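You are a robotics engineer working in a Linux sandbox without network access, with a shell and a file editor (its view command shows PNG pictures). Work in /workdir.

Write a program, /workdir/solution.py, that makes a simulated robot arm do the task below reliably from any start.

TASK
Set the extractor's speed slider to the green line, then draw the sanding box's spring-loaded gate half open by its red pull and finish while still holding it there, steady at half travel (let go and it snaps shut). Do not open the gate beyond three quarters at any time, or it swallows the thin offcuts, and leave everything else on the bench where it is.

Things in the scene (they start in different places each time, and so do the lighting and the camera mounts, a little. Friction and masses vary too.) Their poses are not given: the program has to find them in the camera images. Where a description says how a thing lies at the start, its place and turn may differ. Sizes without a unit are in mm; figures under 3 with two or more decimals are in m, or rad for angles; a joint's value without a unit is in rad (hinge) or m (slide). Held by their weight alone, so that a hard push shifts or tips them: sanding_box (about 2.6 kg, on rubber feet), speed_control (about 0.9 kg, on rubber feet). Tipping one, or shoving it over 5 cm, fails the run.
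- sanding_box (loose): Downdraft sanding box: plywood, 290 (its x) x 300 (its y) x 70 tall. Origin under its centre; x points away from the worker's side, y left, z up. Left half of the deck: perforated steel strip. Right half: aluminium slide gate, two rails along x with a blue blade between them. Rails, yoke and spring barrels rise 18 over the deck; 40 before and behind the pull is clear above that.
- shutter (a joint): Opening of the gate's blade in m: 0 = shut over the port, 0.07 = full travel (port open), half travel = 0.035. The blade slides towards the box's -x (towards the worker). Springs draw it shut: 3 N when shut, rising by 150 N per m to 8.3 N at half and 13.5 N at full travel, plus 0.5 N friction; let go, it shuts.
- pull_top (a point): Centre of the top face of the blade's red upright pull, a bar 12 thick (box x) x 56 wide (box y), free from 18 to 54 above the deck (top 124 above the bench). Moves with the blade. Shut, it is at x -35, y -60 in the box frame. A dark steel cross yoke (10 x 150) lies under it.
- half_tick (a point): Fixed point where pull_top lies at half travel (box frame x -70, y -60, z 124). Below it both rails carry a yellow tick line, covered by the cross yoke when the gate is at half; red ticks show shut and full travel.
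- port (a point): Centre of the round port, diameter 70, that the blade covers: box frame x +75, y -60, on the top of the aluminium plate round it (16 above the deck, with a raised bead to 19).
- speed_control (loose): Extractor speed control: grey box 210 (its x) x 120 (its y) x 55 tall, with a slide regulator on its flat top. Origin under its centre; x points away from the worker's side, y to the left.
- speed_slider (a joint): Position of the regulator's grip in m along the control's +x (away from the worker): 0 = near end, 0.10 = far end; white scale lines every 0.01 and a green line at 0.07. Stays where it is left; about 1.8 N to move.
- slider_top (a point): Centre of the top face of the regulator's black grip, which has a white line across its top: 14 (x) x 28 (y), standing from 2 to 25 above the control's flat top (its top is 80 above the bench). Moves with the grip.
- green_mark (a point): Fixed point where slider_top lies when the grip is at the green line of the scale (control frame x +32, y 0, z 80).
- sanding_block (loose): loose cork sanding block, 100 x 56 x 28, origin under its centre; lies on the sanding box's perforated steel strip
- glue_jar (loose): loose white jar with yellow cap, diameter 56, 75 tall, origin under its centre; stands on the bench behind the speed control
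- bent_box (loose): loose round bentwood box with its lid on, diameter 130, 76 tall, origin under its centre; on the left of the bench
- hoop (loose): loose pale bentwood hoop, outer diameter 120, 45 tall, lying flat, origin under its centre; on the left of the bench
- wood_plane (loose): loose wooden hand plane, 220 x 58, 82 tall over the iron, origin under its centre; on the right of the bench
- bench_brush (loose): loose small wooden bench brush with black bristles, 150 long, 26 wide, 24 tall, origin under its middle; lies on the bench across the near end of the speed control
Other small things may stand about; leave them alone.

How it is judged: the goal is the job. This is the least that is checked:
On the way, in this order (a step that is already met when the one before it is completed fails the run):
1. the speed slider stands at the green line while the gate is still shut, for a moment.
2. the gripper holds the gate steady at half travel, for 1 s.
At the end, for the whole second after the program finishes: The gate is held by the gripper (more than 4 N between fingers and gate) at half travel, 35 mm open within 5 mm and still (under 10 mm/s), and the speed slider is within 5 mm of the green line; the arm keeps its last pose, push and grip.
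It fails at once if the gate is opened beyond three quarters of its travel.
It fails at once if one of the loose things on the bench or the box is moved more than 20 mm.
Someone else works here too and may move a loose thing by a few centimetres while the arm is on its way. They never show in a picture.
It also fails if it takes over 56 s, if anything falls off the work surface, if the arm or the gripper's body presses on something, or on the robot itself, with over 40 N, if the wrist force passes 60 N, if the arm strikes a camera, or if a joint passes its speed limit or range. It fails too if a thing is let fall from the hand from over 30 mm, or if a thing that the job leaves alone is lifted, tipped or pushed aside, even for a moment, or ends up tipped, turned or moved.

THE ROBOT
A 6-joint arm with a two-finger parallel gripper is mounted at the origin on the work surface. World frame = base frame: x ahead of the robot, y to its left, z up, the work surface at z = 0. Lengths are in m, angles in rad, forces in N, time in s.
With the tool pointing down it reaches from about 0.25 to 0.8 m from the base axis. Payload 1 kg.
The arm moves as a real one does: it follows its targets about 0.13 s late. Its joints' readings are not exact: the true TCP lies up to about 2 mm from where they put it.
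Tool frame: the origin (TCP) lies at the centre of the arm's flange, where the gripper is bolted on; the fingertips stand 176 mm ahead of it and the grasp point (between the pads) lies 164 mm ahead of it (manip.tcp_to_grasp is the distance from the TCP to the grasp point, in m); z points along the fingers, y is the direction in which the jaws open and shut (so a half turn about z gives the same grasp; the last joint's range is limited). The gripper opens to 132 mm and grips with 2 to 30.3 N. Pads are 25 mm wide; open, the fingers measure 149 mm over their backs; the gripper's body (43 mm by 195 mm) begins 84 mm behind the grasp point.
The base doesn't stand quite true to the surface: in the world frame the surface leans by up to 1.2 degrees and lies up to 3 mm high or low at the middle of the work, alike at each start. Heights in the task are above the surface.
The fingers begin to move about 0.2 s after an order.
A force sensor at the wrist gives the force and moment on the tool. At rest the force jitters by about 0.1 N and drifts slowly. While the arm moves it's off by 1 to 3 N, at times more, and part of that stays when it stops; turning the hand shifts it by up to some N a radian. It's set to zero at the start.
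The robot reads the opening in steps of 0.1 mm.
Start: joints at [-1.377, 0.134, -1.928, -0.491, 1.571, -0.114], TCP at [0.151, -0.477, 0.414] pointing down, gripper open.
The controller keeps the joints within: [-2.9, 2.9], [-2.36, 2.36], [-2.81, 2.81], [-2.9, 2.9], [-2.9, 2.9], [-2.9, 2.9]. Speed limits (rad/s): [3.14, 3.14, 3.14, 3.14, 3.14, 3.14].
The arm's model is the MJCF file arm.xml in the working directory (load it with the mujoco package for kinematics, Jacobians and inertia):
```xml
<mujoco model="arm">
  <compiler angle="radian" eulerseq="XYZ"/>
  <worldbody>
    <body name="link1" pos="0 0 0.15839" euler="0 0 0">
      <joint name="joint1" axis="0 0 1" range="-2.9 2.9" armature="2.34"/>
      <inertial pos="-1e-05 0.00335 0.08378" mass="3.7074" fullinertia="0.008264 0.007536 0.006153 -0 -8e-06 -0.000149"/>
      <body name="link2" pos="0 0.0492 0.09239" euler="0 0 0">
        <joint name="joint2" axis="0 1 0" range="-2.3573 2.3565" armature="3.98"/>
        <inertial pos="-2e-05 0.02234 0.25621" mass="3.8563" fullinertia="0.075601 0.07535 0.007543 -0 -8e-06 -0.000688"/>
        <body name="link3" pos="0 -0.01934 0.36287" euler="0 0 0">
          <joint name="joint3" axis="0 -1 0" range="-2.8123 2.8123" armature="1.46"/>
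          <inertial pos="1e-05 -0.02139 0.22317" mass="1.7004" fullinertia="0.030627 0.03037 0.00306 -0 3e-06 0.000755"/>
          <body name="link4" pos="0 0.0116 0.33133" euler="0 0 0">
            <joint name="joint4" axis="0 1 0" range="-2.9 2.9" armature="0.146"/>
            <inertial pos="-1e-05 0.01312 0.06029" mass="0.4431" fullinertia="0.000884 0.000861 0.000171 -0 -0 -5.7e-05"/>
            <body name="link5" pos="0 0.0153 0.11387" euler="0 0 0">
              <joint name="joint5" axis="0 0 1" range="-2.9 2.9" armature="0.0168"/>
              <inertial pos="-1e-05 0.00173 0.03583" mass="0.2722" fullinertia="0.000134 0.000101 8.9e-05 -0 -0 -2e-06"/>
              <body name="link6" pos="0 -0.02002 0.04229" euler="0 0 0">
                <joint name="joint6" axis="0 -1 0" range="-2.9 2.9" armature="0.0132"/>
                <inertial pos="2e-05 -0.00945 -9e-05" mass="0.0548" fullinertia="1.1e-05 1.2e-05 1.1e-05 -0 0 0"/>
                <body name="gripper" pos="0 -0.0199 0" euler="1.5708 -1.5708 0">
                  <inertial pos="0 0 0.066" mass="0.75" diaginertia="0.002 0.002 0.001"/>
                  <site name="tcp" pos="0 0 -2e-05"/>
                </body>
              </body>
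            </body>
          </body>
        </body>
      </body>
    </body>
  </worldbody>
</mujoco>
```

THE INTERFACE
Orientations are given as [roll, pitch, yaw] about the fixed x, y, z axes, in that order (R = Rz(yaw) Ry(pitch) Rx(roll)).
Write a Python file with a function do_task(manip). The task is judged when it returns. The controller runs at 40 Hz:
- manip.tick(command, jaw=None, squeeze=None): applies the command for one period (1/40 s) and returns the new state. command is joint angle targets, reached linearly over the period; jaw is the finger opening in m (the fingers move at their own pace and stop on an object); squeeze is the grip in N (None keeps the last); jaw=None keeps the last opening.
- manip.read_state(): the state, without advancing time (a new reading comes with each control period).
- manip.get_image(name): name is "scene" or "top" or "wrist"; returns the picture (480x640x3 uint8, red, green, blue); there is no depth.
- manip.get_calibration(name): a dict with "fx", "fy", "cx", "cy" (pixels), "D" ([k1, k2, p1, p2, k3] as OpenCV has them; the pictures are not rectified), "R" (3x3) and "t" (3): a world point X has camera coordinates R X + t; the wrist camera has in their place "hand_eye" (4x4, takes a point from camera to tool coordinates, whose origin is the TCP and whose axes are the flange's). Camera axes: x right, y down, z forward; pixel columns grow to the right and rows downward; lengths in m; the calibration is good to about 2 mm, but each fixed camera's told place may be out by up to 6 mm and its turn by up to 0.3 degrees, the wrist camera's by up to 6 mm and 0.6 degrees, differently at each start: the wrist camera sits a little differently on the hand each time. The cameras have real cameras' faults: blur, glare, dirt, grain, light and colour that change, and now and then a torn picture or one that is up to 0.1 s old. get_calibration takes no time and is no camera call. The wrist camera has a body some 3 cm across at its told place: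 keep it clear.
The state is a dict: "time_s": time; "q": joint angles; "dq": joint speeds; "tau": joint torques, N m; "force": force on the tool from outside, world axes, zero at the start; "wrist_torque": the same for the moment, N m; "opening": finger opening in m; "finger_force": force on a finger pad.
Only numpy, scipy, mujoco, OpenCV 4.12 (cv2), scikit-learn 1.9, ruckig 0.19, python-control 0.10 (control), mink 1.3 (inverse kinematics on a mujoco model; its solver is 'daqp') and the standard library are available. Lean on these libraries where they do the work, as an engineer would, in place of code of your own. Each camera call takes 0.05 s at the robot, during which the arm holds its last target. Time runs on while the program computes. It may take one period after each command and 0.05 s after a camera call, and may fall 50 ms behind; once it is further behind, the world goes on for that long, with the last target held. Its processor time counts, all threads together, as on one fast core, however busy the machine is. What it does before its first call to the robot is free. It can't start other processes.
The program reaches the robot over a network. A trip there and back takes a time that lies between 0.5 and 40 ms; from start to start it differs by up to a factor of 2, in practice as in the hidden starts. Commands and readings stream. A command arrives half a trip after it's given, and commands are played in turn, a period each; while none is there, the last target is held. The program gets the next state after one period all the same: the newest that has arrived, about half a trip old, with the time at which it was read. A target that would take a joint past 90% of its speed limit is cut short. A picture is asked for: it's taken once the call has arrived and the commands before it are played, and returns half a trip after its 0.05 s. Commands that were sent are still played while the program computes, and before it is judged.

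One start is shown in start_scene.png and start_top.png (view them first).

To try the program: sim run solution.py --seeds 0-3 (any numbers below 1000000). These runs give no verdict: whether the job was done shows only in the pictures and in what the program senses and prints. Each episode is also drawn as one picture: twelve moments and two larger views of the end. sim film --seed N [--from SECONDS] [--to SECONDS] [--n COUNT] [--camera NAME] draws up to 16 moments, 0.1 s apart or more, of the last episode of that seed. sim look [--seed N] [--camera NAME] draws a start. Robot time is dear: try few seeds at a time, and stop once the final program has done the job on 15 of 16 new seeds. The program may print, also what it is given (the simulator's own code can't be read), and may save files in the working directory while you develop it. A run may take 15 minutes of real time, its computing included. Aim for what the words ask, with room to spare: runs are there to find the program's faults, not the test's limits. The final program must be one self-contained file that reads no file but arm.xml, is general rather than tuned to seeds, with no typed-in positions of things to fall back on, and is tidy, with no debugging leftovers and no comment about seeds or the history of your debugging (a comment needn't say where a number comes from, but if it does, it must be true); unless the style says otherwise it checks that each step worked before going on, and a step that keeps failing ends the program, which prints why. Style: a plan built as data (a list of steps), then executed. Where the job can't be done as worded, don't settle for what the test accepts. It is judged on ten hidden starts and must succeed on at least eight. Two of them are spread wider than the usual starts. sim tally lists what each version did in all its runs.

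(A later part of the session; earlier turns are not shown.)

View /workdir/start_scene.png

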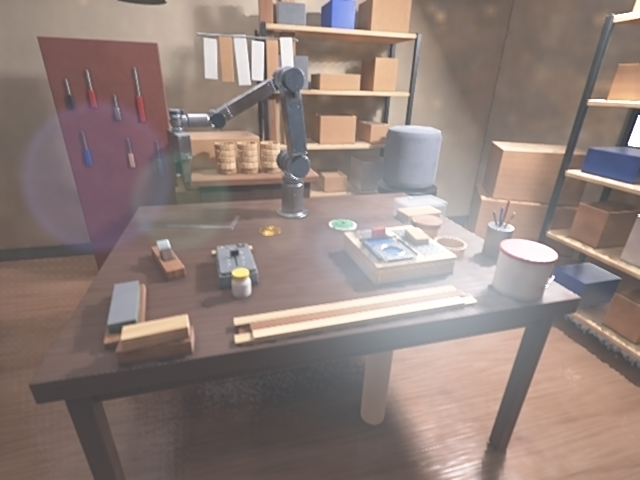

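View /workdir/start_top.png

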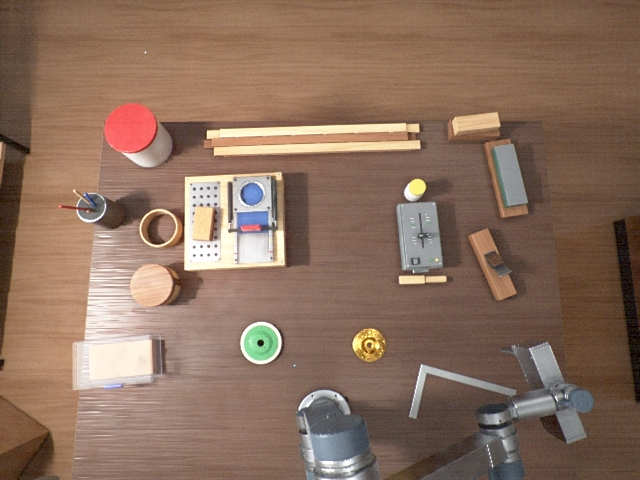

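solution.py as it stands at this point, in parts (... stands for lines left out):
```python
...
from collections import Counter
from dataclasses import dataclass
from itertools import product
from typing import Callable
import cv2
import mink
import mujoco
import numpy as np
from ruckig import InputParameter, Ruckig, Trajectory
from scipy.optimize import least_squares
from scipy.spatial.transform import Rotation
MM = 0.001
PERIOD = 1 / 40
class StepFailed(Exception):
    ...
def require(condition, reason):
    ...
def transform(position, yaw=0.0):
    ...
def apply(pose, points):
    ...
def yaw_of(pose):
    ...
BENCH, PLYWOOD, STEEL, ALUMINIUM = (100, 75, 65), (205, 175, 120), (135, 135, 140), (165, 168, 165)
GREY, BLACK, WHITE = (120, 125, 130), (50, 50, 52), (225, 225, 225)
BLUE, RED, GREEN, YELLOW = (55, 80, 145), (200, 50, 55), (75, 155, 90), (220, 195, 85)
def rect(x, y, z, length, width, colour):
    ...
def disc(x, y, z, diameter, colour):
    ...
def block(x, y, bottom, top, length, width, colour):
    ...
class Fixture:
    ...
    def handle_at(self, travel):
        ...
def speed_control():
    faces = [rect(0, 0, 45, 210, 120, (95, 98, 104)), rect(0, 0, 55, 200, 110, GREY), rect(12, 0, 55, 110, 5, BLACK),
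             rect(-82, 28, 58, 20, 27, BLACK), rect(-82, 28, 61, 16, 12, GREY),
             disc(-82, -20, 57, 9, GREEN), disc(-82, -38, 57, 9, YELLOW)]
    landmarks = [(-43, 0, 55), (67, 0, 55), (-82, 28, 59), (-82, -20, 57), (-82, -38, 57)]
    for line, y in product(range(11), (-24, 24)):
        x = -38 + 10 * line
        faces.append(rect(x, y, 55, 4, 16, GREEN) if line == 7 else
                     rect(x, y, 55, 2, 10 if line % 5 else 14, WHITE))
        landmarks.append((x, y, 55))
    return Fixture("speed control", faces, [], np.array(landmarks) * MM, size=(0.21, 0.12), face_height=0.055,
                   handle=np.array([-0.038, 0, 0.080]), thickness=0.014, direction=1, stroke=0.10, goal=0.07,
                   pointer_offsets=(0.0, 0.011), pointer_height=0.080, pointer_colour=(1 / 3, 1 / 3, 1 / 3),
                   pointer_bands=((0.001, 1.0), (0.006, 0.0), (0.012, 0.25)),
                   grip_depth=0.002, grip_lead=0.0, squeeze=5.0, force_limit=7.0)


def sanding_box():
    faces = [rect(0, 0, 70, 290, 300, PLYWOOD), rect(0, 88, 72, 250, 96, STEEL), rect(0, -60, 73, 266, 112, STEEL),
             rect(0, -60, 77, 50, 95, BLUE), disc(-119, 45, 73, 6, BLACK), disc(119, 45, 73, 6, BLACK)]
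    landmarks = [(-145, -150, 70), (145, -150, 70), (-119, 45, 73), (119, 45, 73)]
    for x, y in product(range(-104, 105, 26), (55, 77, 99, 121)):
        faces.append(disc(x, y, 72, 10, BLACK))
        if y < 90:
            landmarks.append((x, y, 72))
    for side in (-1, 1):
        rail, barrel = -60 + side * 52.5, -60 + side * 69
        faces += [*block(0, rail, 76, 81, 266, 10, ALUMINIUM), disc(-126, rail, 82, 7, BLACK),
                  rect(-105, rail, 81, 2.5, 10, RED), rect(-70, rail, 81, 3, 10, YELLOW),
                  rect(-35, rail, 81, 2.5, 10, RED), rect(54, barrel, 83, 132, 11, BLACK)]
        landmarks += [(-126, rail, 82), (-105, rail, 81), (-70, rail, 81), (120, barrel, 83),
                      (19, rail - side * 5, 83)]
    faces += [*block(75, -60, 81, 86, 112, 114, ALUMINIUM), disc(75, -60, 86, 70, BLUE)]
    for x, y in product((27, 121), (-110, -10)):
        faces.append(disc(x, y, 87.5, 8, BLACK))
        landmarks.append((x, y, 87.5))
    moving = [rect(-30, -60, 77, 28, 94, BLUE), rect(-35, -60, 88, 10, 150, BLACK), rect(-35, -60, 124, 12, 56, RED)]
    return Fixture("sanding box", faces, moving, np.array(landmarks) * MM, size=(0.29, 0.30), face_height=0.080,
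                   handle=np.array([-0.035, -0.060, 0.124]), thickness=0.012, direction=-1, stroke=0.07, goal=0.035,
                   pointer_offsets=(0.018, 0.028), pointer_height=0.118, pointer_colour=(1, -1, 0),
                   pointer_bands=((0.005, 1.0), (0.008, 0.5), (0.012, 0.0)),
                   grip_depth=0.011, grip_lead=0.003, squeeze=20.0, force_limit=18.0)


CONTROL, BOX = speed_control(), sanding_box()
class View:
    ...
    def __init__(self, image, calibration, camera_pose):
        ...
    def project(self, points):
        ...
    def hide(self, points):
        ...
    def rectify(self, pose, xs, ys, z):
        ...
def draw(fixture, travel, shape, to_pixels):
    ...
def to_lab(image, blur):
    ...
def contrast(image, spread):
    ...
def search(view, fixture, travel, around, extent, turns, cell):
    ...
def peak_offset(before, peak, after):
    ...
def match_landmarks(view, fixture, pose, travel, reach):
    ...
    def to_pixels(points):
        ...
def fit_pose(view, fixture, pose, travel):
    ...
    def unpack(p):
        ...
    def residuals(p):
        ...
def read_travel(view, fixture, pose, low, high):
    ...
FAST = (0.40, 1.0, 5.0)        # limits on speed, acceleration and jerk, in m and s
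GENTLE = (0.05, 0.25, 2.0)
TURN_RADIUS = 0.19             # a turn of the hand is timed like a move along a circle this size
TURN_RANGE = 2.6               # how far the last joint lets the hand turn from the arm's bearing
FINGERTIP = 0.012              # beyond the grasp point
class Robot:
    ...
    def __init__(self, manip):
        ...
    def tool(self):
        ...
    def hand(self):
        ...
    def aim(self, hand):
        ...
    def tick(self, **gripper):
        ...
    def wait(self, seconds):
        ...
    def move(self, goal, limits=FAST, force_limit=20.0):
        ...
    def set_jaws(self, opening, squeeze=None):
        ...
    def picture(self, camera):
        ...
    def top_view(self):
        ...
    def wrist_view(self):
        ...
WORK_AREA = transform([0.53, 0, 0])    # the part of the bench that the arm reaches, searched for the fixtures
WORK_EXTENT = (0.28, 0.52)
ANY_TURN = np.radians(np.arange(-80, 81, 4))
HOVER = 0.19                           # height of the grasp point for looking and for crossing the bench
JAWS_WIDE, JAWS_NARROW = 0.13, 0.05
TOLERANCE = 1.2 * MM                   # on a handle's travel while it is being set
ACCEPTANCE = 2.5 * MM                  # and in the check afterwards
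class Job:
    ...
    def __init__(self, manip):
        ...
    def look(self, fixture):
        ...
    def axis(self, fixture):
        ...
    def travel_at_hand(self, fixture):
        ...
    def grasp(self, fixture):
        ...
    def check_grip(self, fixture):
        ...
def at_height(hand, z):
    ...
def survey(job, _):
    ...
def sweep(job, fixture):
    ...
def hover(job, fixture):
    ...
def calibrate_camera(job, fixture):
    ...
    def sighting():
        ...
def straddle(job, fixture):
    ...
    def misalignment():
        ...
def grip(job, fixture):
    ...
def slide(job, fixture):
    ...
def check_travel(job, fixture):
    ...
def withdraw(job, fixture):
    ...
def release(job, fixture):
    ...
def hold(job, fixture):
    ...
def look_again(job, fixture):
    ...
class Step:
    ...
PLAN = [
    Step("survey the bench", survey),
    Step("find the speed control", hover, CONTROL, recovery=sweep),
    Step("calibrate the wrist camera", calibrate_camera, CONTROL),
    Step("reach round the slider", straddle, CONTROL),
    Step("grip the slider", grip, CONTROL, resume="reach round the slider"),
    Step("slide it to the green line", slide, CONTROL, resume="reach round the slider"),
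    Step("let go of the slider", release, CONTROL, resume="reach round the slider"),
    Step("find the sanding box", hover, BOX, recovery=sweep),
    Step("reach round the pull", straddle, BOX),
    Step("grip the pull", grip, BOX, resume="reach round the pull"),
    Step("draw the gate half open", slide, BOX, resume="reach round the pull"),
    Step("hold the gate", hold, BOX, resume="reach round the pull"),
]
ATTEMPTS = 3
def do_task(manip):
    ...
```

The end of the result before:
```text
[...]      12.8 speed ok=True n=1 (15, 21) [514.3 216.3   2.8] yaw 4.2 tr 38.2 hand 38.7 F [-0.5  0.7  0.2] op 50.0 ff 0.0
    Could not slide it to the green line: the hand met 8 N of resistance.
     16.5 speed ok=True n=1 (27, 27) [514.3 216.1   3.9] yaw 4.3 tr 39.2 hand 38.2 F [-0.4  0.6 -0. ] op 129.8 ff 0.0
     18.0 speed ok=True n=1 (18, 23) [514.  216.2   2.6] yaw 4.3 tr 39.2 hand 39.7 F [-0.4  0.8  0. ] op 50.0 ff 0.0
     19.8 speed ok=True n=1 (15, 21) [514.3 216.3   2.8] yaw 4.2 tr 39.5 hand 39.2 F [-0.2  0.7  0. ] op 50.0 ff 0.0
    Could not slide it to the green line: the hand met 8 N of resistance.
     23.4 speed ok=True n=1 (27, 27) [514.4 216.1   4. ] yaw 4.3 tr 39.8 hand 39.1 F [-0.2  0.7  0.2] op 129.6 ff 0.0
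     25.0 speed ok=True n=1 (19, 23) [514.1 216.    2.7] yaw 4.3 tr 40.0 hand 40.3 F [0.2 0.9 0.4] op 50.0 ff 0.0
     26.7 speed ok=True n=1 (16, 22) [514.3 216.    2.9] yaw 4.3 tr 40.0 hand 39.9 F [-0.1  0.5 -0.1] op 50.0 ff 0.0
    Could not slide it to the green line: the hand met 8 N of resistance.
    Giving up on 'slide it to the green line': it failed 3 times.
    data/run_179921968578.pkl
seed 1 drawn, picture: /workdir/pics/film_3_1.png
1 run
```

```bash
cd /workdir; cat > tr.py <<'E'
import pickle,sys,numpy as np,glob,mujoco
np.set_printoptions(precision=1,suppress=True,linewidth=200)
f=sys.argv[4] if len(sys.argv)>4 else sorted(glob.glob('data/run_*'))[-1]
c,L,T=pickle.load(open(f,'rb'))
m=mujoco.MjModel.from_xml_path('arm.xml');d=mujoco.MjData(m)
for r in T[(T[:,0]>float(sys.argv[1]))&(T[:,0]<float(sys.argv[2]))][::int(sys.argv[3])]:
    d.qpos[:]=r[6:12];mujoco.mj_kinematics(m,d);p=d.site_xpos[0]+.1642*d.site_xmat[0].reshape(3,3)[:,2]
    print(f'{r[0]:.2f}',r[1:4],f'{r[4]*1000:.1f} {r[5]:.1f}',p*1000,r[12:15]*1000)
E
python3 tr.py 12.7 14.8 1; python3 -c "
import pickle,glob,cv2,numpy as np
c,L,T=pickle.load(open(sorted(glob.glob('data/run_*'))[-1],'rb'));cv2.imwrite('m.png',np.hstack([L[3]['img'],L[4]['img']])[...,::-1])"
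```

View /workdir/m.png

```text
12.83 [-0.5  0.7  0.2] 50.0 0.0 [514.5 216.3  81.3] [514.3 216.5  81.1]
13.07 [-0.3  0.7  0.4] 50.0 0.0 [514.5 216.3  81.3] [514.3 216.5  81.1]
13.09 [-0.2  0.9  0.1] 50.0 0.0 [514.5 216.3  81.3] [514.3 216.5  81.1]
13.12 [-0.2  0.9  0.4] 50.0 0.0 [514.5 216.3  81.3] [514.3 216.5  81.1]
13.14 [-0.4  0.8  0.6] 50.0 0.0 [514.4 216.2  81.2] [514.3 216.5  81.1]
13.17 [-0.5  1.1  0.5] 50.0 0.0 [514.3 216.2  81.1] [514.3 216.5  81.1]
13.19 [-0.5  0.7  0. ] 50.0 0.0 [514.2 216.2  81.1] [514.3 216.5  81.1]
13.22 [-0.2  0.5  0.5] 50.0 0.0 [514.2 216.2  81.1] [514.3 216.5  81.1]
13.24 [-0.4  0.5  0.4] 50.0 0.0 [514.2 216.2  81. ] [514.3 216.5  81.1]
13.27 [-0.3  1.   0.2] 50.0 0.0 [514.2 216.2  81.1] [514.3 216.5  81.1]
13.29 [-0.6  0.8  0.4] 50.0 0.0 [514.2 216.2  81.1] [514.3 216.5  81.1]
13.32 [-0.5  0.8  0.4] 50.0 0.0 [514.2 216.3  81.1] [514.3 216.5  81.1]
13.34 [-0.4  1.1  0.5] 50.0 0.0 [514.2 216.2  81.1] [514.3 216.5  81.1]
13.37 [-0.1  0.8  0.5] 50.0 0.0 [514.2 216.2  81.1] [514.3 216.5  81.1]
13.39 [-0.4  0.8  0.2] 50.0 0.0 [514.2 216.2  81. ] [514.3 216.5  81.1]
13.42 [-0.4  0.8  0.3] 48.2 0.0 [514.2 216.2  81.1] [514.3 216.5  81.1]
13.44 [-0.5  0.6  0.2] 44.8 0.0 [514.2 216.2  81.1] [514.3 216.5  81.1]
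13.47 [-0.2  0.7  0.4] 40.2 0.0 [514.2 216.2  81. ] [514.3 216.5  81.1]
13.49 [-0.3  0.8  0.2] 35.0 0.0 [514.2 216.2  81.1] [514.3 216.5  81.1]
13.52 [-0.5  1.1  0.5] 29.5 0.0 [514.2 216.2  81. ] [514.3 216.5  81.1]
13.54 [-0.3  0.8  0.3] 23.7 0.0 [514.2 216.2  81.1] [514.3 216.5  81.1]
13.57 [-0.4  0.7  0.3] 17.9 0.0 [514.2 216.2  81.1] [514.3 216.5  81.1]
13.59 [-1.1  0.4  1.5] 14.0 5.1 [514.2 216.2  81.1] [514.3 216.5  81.1]
13.62 [-1.4  0.6  1. ] 14.0 5.0 [514.2 216.2  81.1] [514.3 216.5  81.1]
13.64 [-1.4  0.6  1. ] 14.0 5.0 [514.2 216.2  81. ] [514.3 216.5  81.1]
13.67 [-1.2  0.6  1.2] 14.0 5.0 [514.2 216.2  81.1] [514.3 216.5  81.1]
13.69 [-1.3  0.6  1.1] 14.0 5.0 [514.2 216.2  81. ] [514.3 216.5  81.1]
13.72 [-1.8  0.3  0.9] 14.0 5.0 [514.2 216.2  81.1] [514.3 216.5  81.1]
13.74 [-1.2  0.4  1.2] 14.0 5.0 [514.2 216.2  81.1] [514.3 216.5  81.1]
13.77 [-1.3  0.7  1. ] 14.0 5.0 [514.2 216.2  81.1] [514.3 216.5  81.1]
13.79 [-1.2  0.8  0.8] 14.0 5.0 [514.2 216.2  81. ] [514.3 216.5  81.1]
13.82 [-1.4  0.7  1. ] 14.0 5.0 [514.2 216.2  81.1] [514.3 216.5  81.1]
13.84 [-1.4  0.5  0.8] 14.0 5.0 [514.2 216.2  81. ] [514.4 216.5  81.1]
13.87 [-1.2  0.8  1. ] 14.0 5.0 [514.2 216.3  81.1] [514.6 216.5  81.1]
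13.89 [-1.8  0.3  2.3] 14.0 5.0 [514.2 216.2  81. ] [514.9 216.6  81.1]
13.92 [-2.2  0.4  4.1] 14.0 5.0 [514.2 216.2  81. ] [515.4 216.6  81.1]
13.94 [-2.2  0.1  5. ] 14.0 5.0 [514.2 216.2  81. ] [516.  216.6  81.1]
13.97 [-2.4 -0.1  6.3] 14.0 5.0 [514.3 216.2  81. ] [516.8 216.7  81.1]
13.99 [-1.9 -0.2  8.7] 14.0 5.0 [514.3 216.3  80.9] [517.7 216.8  81.1]
14.02 [-2.4  0.   9.4] 14.0 5.0 [514.5 216.2  80.9] [514.3 216.3  80.9]
14.04 [-2.   0.5  8.7] 14.0 5.0 [514.8 216.3  81. ] [514.3 216.3  80.9]
14.07 [-2.   0.9  8.3] 14.0 5.0 [514.9 216.2  81. ] [514.3 216.3  80.9]
14.09 [-2.4  1.   7.9] 14.0 5.0 [514.9 216.2  81. ] [514.3 216.3  80.9]
14.12 [-2.1  0.8  6.8] 14.0 5.0 [514.9 216.3  81. ] [514.3 216.3  80.9]
14.14 [-2.5  0.8  6.4] 14.0 5.0 [514.9 216.3  81. ] [514.3 216.3  80.9]
14.17 [-2.1  0.7  6.1] 14.0 5.0 [515.  216.3  81. ] [514.3 216.3  80.9]
14.19 [-2.3  0.8  6. ] 14.0 5.0 [515.  216.3  81. ] [514.3 216.3  80.9]
14.22 [-2.1  0.7  5.2] 14.0 5.0 [514.9 216.3  81. ] [514.3 216.3  80.9]
14.24 [-2.2  1.   5.3] 14.0 5.0 [515.  216.3  81. ] [514.3 216.3  80.9]
14.27 [-2.1  0.7  5.1] 14.0 5.0 [515.  216.3  81. ] [514.3 216.3  80.9]
14.29 [-2.   1.1  5.3] 14.0 5.0 [515.  216.3  81. ] [514.3 216.3  80.9]
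14.32 [-2.4  0.6  5. ] 14.0 5.0 [515.  216.3  81.1] [514.3 216.3  80.9]
14.34 [-2.3  0.9  5.1] 14.0 5.0 [515.  216.3  81. ] [514.3 216.3  80.9]
14.37 [-2.3  0.8  4.9] 14.0 5.0 [515.  216.3  81. ] [514.3 216.3  80.9]
14.39 [-2.   0.8  4.9] 14.0 5.0 [515.  216.3  81. ] [514.3 216.3  80.9]
14.42 [-0.5  0.6 -0.7] 15.7 0.0 [514.8 216.2  80.8] [514.3 216.3  80.9]
14.44 [-0.4  1.1  0. ] 19.3 0.0 [514.6 216.2  80.7] [514.3 216.3  80.9]
14.47 [-0.5  1.1 -0.3] 23.8 0.0 [514.4 216.1  80.5] [514.3 216.3  80.9]
14.49 [-0.3  0.8  0.4] 29.0 0.0 [514.2 216.   80.3] [514.3 216.3  80.9]
14.52 [-0.5  0.9  0.1] 34.5 0.0 [514.1 216.   80.2] [514.3 216.3  80.9]
14.54 [-0.3  0.9  0.2] 40.2 0.0 [514.  216.   80.2] [514.3 216.3  80.9]
14.57 [-0.6  0.7  0.2] 44.1 0.0 [514.  216.   80.2] [514.3 216.3  80.9]
14.59 [-0.2  0.8  0. ] 46.5 0.0 [514.  216.   80.2] [514.3 216.3  80.9]
14.62 [-0.3  0.9  0. ] 47.9 0.0 [514.  216.   80.2] [514.3 216.3  80.9]
14.64 [-0.4  0.9  0.1] 48.9 0.0 [514.  215.9  80.2] [514.3 216.3  80.9]
14.67 [-0.1  0.7  0.1] 49.3 0.0 [514.  216.   80.2] [514.3 216.3  80.9]
14.69 [-0.3  0.6 -0.1] 49.5 0.0 [514.  215.9  80.2] [514.3 216.3  80.9]
14.72 [-0.4  0.7  0.1] 49.8 0.0 [514.  216.   80.2] [514.3 216.3  80.9]
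14.74 [-0.5  0.6  0.4] 49.9 0.0 [514.  216.   80.2] [514.3 216.3  80.9]
14.77 [-0.2  0.9  0.2] 49.9 0.0 [514.  215.9  80.2] [514.3 216.3  80.9]
14.79 [-0.2  0.6  0.1] 49.9 0.0 [514.  215.9  80.2] [514.3 216.3  80.9]
```

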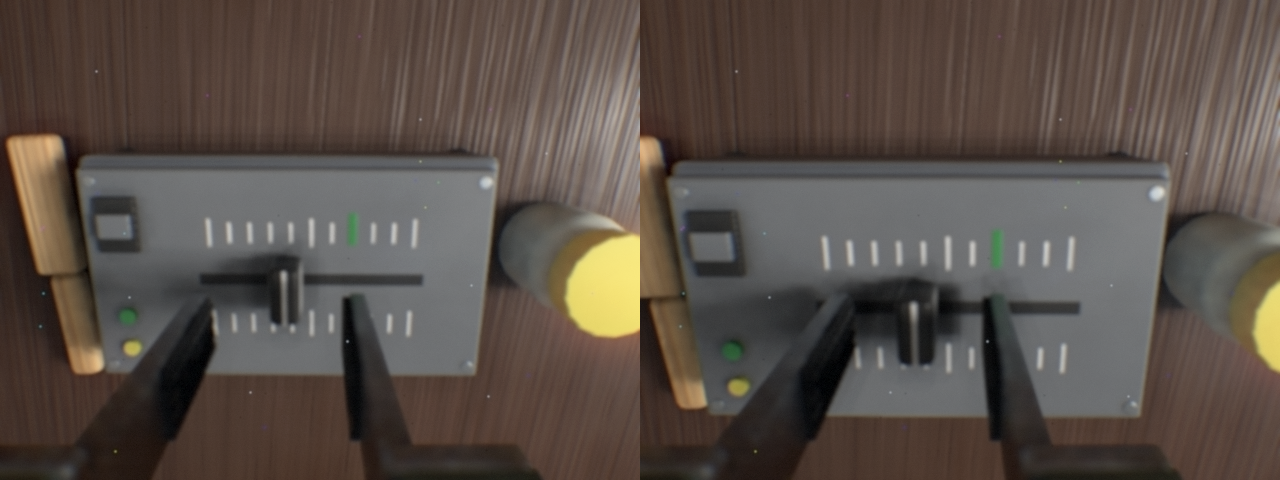

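```bash
cd /workdir; sed -i 's/squeeze=5.0, force_limit=7.0/squeeze=2.0, force_limit=9.0/; s/squeeze=20.0, force_limit=18.0/squeeze=9.0, force_limit=25.0/' solution.py; cat solution.py tail.py > dbg.py; sim run dbg.py --seeds 1; python3 tr.py 13 16.5 3
```

```text
seed 1: ran (29.91 s, 2.78 s of it while the program computed)
  peaks (forces smoothed over 0.04 s; joint_speed as a share of its limit): {'wrist_N': 11.07, 'joint_speed': 0.67}
  printed:
      3.8 speed ok=True n=1 (26, 26) [509.7 214.7   3.7] yaw 4.3 tr 38.0 hand -3.0 F [-0.4  0.6 -0.4] op 130.0 ff 0.0
      6.6 speed ok=True n=1 (27, 27) [518.3 218.7   4.4] yaw 4.5 tr 37.8 hand -11.8 F [-0.5  0.1  0.2] op 130.0 ff 0.0
      9.4 speed ok=True n=1 (26, 26) [509.7 214.5   3.8] yaw 4.3 tr 38.0 hand -2.9 F [-0.2  0.6  0.2] op 130.0 ff 0.0
     10.9 speed ok=True n=1 (18, 23) [514.3 216.    3.1] yaw 4.3 tr 38.2 hand 37.8 F [0.  0.6 0.1] op 50.0 ff 0.0
     12.6 speed ok=True n=1 (15, 21) [514.3 216.3   2.8] yaw 4.2 tr 38.5 hand 38.7 F [-0.2  0.6  0.4] op 50.0 ff 0.0
     15.1 speed ok=True n=1 (17, 17) [514.3 216.1   3.4] yaw 4.4 tr 69.9 hand 69.6 F [-2.1  1.5 -4.2] op 14.0 ff 2.0
     17.3 speed ok=True n=1 (27, 27) [514.7 216.2   3.8] yaw 4.3 tr 69.8 hand 69.7 F [0.  0.7 0.1] op 50.0 ff 0.0
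     19.8 sandi ok=True n=1 (28, 33) [ 484.8 -173.3    3.3] yaw 22.5 tr 0.5 hand 2.9 F [-0.4  0.6 -0.2] op 130.0 ff 0.0
     21.2 sandi ok=True n=1 (21, 23) [ 485.1 -172.9    3.4] yaw 22.5 tr 0.0 hand 3.2 F [-0.4  0.5 -0.1] op 50.0 ff 0.0
     23.2 sandi ok=True n=1 (9, 9) [ 485.4 -171.2    4.3] yaw 22.5 tr 0.3 hand 3.9 F [-0.   0.7  0.1] op 50.0 ff 0.0
     25.7 sandi ok=True n=1 (8, 9) [ 484.5 -171.7    4. ] yaw 22.5 tr 31.1 hand 31.6 F [ 9.1 -0.8  4.5] op 12.1 ff 9.1
     26.7 sandi ok=True n=1 (8, 8) [ 484.7 -171.1    4.2] yaw 22.6 tr 34.5 hand 35.0 F [10.  -1.2  3.9] op 12.1 ff 9.1
     28.5 sandi ok=True n=1 (7, 8) [ 484.7 -171.2    4.1] yaw 22.6 tr 34.7 hand 35.2 F [ 9.8 -1.3  4. ] op 12.1 ff 9.1
    Done: slider at 69.8 mm, gate held 34.7 mm open.
    data/run_179921976025.pkl
seed 1 drawn, picture: /workdir/pics/film_4_1.png
1 run
13.02 [-0.3  0.5  0.2] 50.0 0.0 [514.2 216.3  81. ] [514.3 216.6  81.1]
13.09 [-0.1  0.8  0. ] 50.0 0.0 [514.2 216.4  81. ] [514.3 216.6  81.1]
13.17 [-0.4  1.   0.4] 50.0 0.0 [514.2 216.3  81. ] [514.3 216.6  81.1]
13.24 [-0.3  0.4  0.4] 44.8 0.0 [514.2 216.4  81.1] [514.3 216.6  81.1]
13.32 [-0.4  0.7  0.4] 29.6 0.0 [514.2 216.3  81. ] [514.3 216.6  81.1]
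13.39 [-1.2  0.5  1.1] 14.0 2.0 [514.2 216.3  81. ] [514.3 216.6  81.1]
13.47 [-1.1  0.4  1.1] 14.0 2.0 [514.2 216.3  81. ] [514.3 216.6  81.1]
13.54 [-1.2  0.5  1. ] 14.0 2.0 [514.2 216.4  81. ] [514.3 216.6  81.1]
13.62 [-1.2  0.4  0.8] 14.0 2.0 [514.2 216.3  81. ] [514.3 216.6  81.1]
13.69 [-1.8  0.3  2.6] 14.0 2.0 [514.2 216.3  81. ] [514.9 216.6  81.1]
13.77 [-1.1  0.6  4. ] 14.0 2.0 [514.2 216.3  80.9] [516.8 216.8  81.1]
13.84 [-2.6 -0.   3.3] 14.0 2.0 [514.3 216.4  80.3] [519.9 217.   81.1]
13.92 [-2.6 -1.1  3.7] 14.0 2.0 [515.9 216.8  79.7] [523.6 217.3  81.1]
13.99 [-1.8 -1.5  2. ] 14.0 2.0 [519.4 217.1  79.7] [527.4 217.5  81.1]
14.07 [-2.5 -1.1  1.3] 14.0 2.0 [523.4 217.3  79.8] [531.1 217.8  81.1]
14.14 [-2.5 -0.3  0.3] 14.0 2.0 [527.4 217.7  79.8] [534.9 218.1  81.1]
14.22 [-2.3 -0.2 -0.7] 14.0 2.0 [531.3 217.9  79.9] [538.6 218.4  81.1]
14.29 [-2.4  0.7 -1.2] 14.0 2.0 [535.  218.2  79.9] [542.1 218.6  81.1]
14.37 [-2.5  0.6 -2.4] 14.0 2.0 [538.7 218.5  80. ] [544.5 218.8  81.1]
14.44 [-2.5  1.1 -3.9] 14.0 2.0 [541.8 218.7  80. ] [545.6 218.9  81.1]
14.52 [-2.3  1.4 -4. ] 14.0 2.0 [543.9 218.9  80. ] [545.8 218.9  81.1]
14.59 [-2.1  1.3 -3.9] 14.0 2.0 [544.7 218.9  80.1] [545.8 218.9  81.1]
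14.67 [-2.   1.1 -3.7] 14.0 2.0 [545.1 218.9  80.4] [545.8 218.9  81.1]
14.74 [-2.4  1.1 -3.7] 14.0 2.0 [545.3 218.9  80.5] [545.8 218.9  81.1]
14.82 [-2.2  0.8 -3.7] 14.0 2.0 [545.3 218.9  80.5] [545.8 218.9  81.1]
14.89 [-2.1  1.2 -4.1] 14.0 2.0 [545.5 218.9  80.6] [545.8 218.9  81.1]
15.23 [-2.4  1.4 -3.9] 14.0 2.0 [545.5 218.9  80.7] [545.8 218.9  81.1]
15.31 [-2.1  1.3 -4.2] 14.0 2.0 [545.5 218.9  80.7] [545.8 218.9  81.1]
15.38 [-2.1  1.2 -4.1] 14.0 2.0 [545.5 218.8  80.7] [545.8 218.9  81.1]
15.46 [-0.4  0.6  0.3] 23.8 0.0 [546.6 219.   81.6] [545.8 218.9  81.1]
15.53 [-0.3  0.7  0.1] 40.2 0.0 [547.2 219.   82. ] [545.8 218.9  81.1]
15.61 [-0.4  0.8 -0.1] 47.9 0.0 [547.2 219.   82.1] [545.8 218.9  81.1]
15.68 [-0.5  0.8 -0.1] 49.5 0.0 [547.3 219.   82.1] [545.8 218.9  81.1]
15.76 [-0.5  0.7 -0.2] 49.9 0.0 [547.3 218.9  82. ] [545.8 218.9  81.1]
15.83 [-0.4  0.7  0. ] 50.0 0.0 [547.3 219.   82.1] [545.8 218.9  81.1]
15.91 [-0.5  1.  -0.1] 50.0 0.0 [547.3 218.9  82. ] [545.8 218.9  81.2]
15.98 [-0.5  0.7 -0. ] 50.0 0.0 [547.3 219.   82.1] [545.8 218.9  82.7]
16.06 [-0.2  0.4 -0.5] 50.0 0.0 [547.2 218.9  82.1] [545.8 218.9  87.8]
16.13 [-0.8  0.7 -1. ] 50.0 0.0 [546.2 218.7  83.5] [545.8 218.9  98.1]
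16.21 [-0.7  0.7 -1.3] 50.0 0.0 [545.2 218.4  89.5] [545.8 218.9 113. ]
16.28 [-0.3  0.8 -1.1] 50.0 0.0 [545.2 218.4 101.4] [545.8 218.9 130.7]
16.36 [-0.6  1.  -0.5] 50.0 0.0 [545.7 218.5 117.4] [545.8 218.9 148.9]
16.43 [-0.3  1.  -0. ] 50.0 0.0 [546.2 218.6 135.4] [545.8 218.9 165.6]
```

View /workdir/pics/film_4_1.png

```bash
cd /workdir; python3 tr.py 23.5 30 4; cat > show.py <<'E'
import pickle,glob,cv2,numpy as np,sys
from solution import *
fs=sorted(glob.glob('data/run_*'))[-int(sys.argv[1]):]
rows=[]
for f in fs:
    c,L,T=pickle.load(open(f,'rb'))
    sel=[[l for l in L if l['f'].startswith(n) and l['held']==h][-1:] for n,h in (('speed',True),('speed',False),('sand',False),('sand',True))]
    r=[]
    for s in sel:
        if not s: r.append(np.zeros((360,480,3),'u1')); continue
        l=s[0];fx=CONTROL if l['f'].startswith('speed') else BOX
        v=View(l['img'],c,l['cam']);o=l['img'].copy()
        for P in fx.landmarks: cv2.circle(o,tuple(v.project(apply(l['pose'],P)).round().astype(int)),1,(255,0,255),-1)
        cv2.drawMarker(o,tuple(v.project(apply(l['pose'],fx.handle_at(l['tr']))).round().astype(int)),(0,255,255),0,8)
        r.append(cv2.resize(o,(480,360),interpolation=cv2.INTER_AREA))
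    rows.append(np.hstack(r))
cv2.imwrite('m.png',np.vstack(rows)[...,::-1])
E
python3 show.py 1
```

View /workdir/m.png

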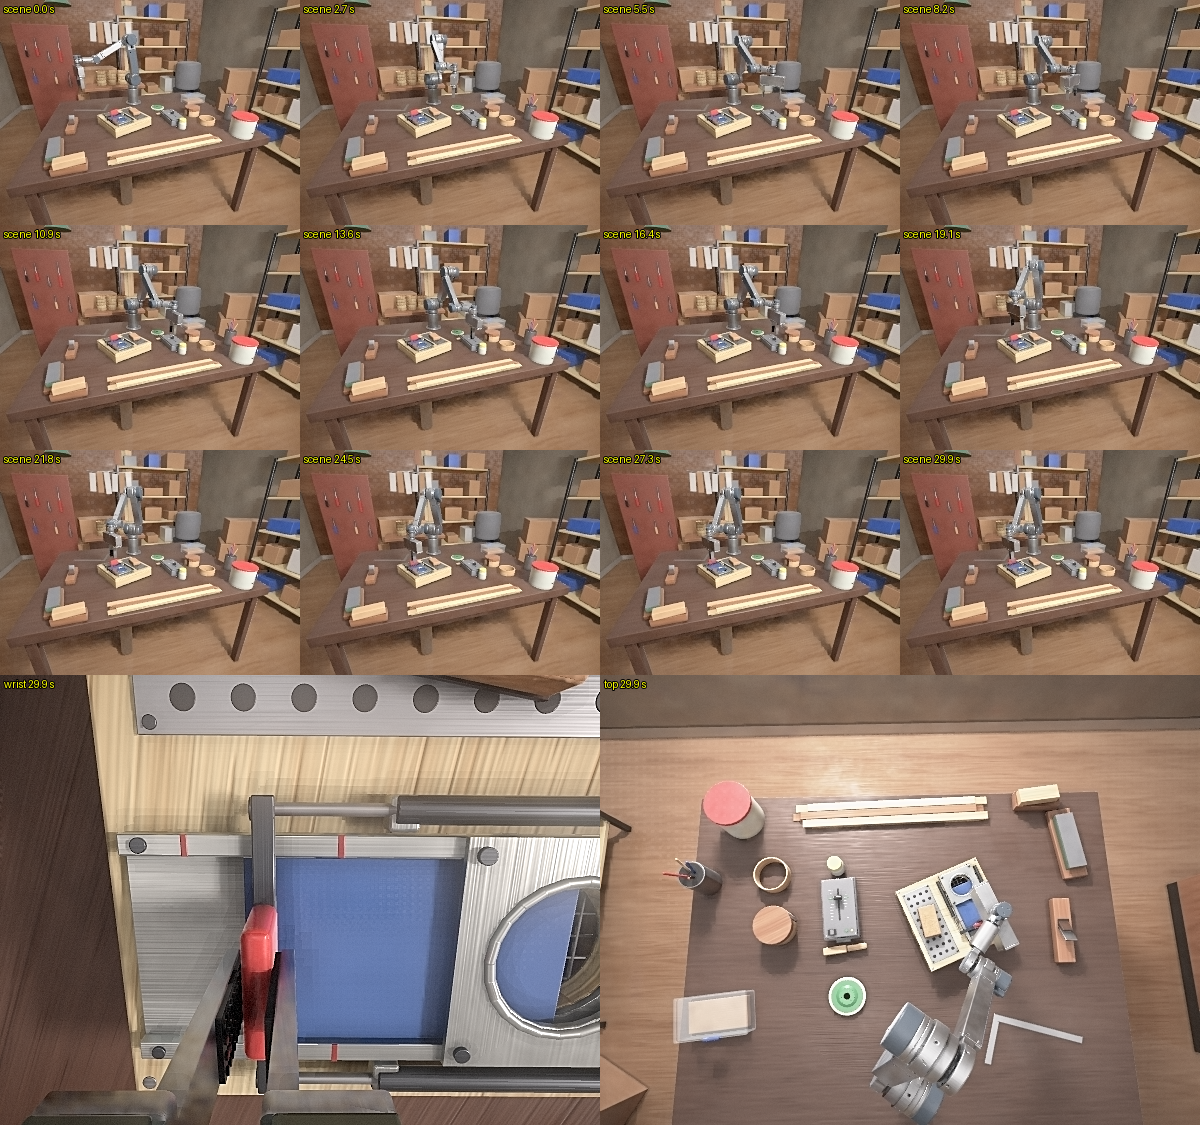

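```text
23.51 [-0.3  0.7  0.3] 50.0 0.0 [ 472.2 -241.4  117.4] [ 472.1 -241.4  117.2]
23.61 [-0.3  0.7  0.1] 50.0 0.0 [ 472.2 -241.4  117.4] [ 472.1 -241.4  117.2]
23.71 [-0.1  0.7  0.2] 50.0 0.0 [ 472.2 -241.4  117.4] [ 472.1 -241.4  117.2]
23.81 [-0.2  0.7  0.3] 50.0 0.0 [ 472.2 -241.3  117.4] [ 472.1 -241.4  117.2]
23.91 [-0.3  0.7  0.2] 40.2 0.0 [ 472.2 -241.4  117.4] [ 472.1 -241.4  117.2]
24.01 [-0.4  0.6  0.4] 17.9 0.0 [ 472.2 -241.4  117.3] [ 472.1 -241.4  117.2]
24.11 [2.7 0.6 0. ] 12.1 9.0 [ 472.7 -241.1  117.4] [ 472.1 -241.4  117.2]
24.21 [ 2.7  0.1 -0.1] 12.1 9.0 [ 472.7 -241.1  117.4] [ 472.1 -241.4  117.2]
24.31 [ 2.8  0.2 -0.2] 12.1 9.0 [ 472.7 -241.1  117.4] [ 471.8 -241.5  117.2]
24.41 [4.1 0.1 0.3] 12.1 9.0 [ 472.7 -241.1  117.4] [ 469.7 -242.3  117.2]
24.51 [ 4.9 -0.6  7.2] 12.1 9.0 [ 472.4 -241.2  117.3] [ 465.7 -244.   117.2]
24.61 [ 6.  -1.2  7.5] 12.1 9.1 [ 470.2 -242.1  117.3] [ 461.1 -245.9  117.2]
24.71 [ 6.4 -1.1  6.5] 12.1 9.1 [ 465.9 -243.8  117.3] [ 456.5 -247.8  117.2]
24.81 [ 7.7 -1.1  6.1] 12.1 9.1 [ 461.4 -245.7  117.2] [ 451.9 -249.7  117.2]
24.91 [ 8.1 -1.3  5.2] 12.1 9.1 [ 456.8 -247.6  117.2] [ 447.3 -251.6  117.2]
25.01 [ 9.2 -1.6  4.9] 12.1 9.1 [ 452.4 -249.4  117.2] [ 443.9 -253.1  117.2]
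25.11 [ 9.4 -1.4  4.8] 12.1 9.1 [ 448.7 -251.   117.2] [ 442.6 -253.6  117.2]
25.21 [ 9.1 -1.3  4.8] 12.1 9.0 [ 446.8 -251.8  117.2] [ 442.5 -253.6  117.2]
25.31 [ 9.5 -1.2  4.6] 12.1 9.1 [ 446.2 -252.   117.1] [ 442.5 -253.6  117.2]
25.41 [ 9.3 -1.1  4.3] 12.1 9.1 [ 446.2 -252.   117.2] [ 442.5 -253.6  117.2]
25.51 [ 9.6 -0.8  4.6] 12.1 9.1 [ 446.2 -252.   117.2] [ 442.5 -253.6  117.2]
25.85 [ 9.6 -0.9  4.5] 12.1 9.1 [ 446.2 -252.   117.2] [ 442.4 -253.6  117.2]
25.95 [ 9.3 -0.9  4.9] 12.1 9.1 [ 446.2 -252.   117.2] [ 441.5 -254.   117.2]
26.05 [10.1 -1.4  4.3] 12.1 9.1 [ 445.6 -252.3  117.1] [ 439.8 -254.7  117.2]
26.15 [ 9.8 -1.4  3.8] 12.1 9.1 [ 444.1 -252.9  117.2] [ 438.9 -255.1  117.2]
26.25 [10.1 -1.3  3.7] 12.1 9.1 [ 443.  -253.3  117.1] [ 438.8 -255.1  117.2]
26.35 [10.  -1.3  4.1] 12.1 9.1 [ 442.7 -253.5  117.1] [ 438.8 -255.1  117.2]
26.45 [ 9.8 -1.3  4. ] 12.1 9.1 [ 442.7 -253.5  117.2] [ 438.8 -255.1  117.2]
26.55 [ 9.9 -1.3  4.1] 12.1 9.1 [ 442.7 -253.5  117.2] [ 438.8 -255.1  117.2]
26.88 [ 9.8 -1.2  4.2] 12.1 9.1 [ 442.7 -253.5  117.2] [ 438.8 -255.1  117.2]
26.98 [10.  -1.2  3.9] 12.1 9.1 [ 442.7 -253.5  117.1] [ 438.8 -255.1  117.2]
27.07 [10.1 -1.   3.9] 12.1 9.1 [ 442.7 -253.5  117.2] [ 438.8 -255.1  117.2]
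27.18 [10.  -1.3  4.1] 12.1 9.1 [ 442.6 -253.5  117.1] [ 438.8 -255.1  117.2]
27.27 [10.2 -1.1  3.9] 12.1 9.1 [ 442.7 -253.5  117.1] [ 438.8 -255.1  117.2]
27.38 [ 9.9 -1.3  3.9] 12.1 9.1 [ 442.7 -253.5  117.2] [ 438.8 -255.1  117.2]
27.48 [10.  -1.   4.2] 12.1 9.1 [ 442.7 -253.5  117.2] [ 438.8 -255.1  117.2]
27.57 [10.1 -1.2  4. ] 12.1 9.1 [ 442.7 -253.5  117.1] [ 438.8 -255.1  117.2]
27.68 [10.1 -1.4  3.8] 12.1 9.1 [ 442.7 -253.5  117.1] [ 438.8 -255.1  117.2]
27.77 [ 9.8 -1.2  3.9] 12.1 9.1 [ 442.6 -253.5  117.1] [ 438.8 -255.1  117.2]
27.88 [ 9.7 -1.2  3.7] 12.1 9.1 [ 442.7 -253.5  117.2] [ 438.8 -255.1  117.2]
27.98 [ 9.8 -1.2  4. ] 12.1 9.1 [ 442.7 -253.5  117.2] [ 438.8 -255.1  117.2]
28.07 [10.1 -1.3  3.9] 12.1 9.1 [ 442.7 -253.5  117.1] [ 438.8 -255.1  117.2]
28.18 [10.2 -1.5  4. ] 12.1 9.1 [ 442.7 -253.5  117.1] [ 438.8 -255.1  117.2]
28.27 [10.  -1.4  4. ] 12.1 9.1 [ 442.7 -253.5  117.1] [ 438.8 -255.1  117.2]
28.53 [ 9.8 -1.3  4. ] 12.1 9.1 [ 442.7 -253.5  117.1] [ 438.8 -255.1  117.2]
```

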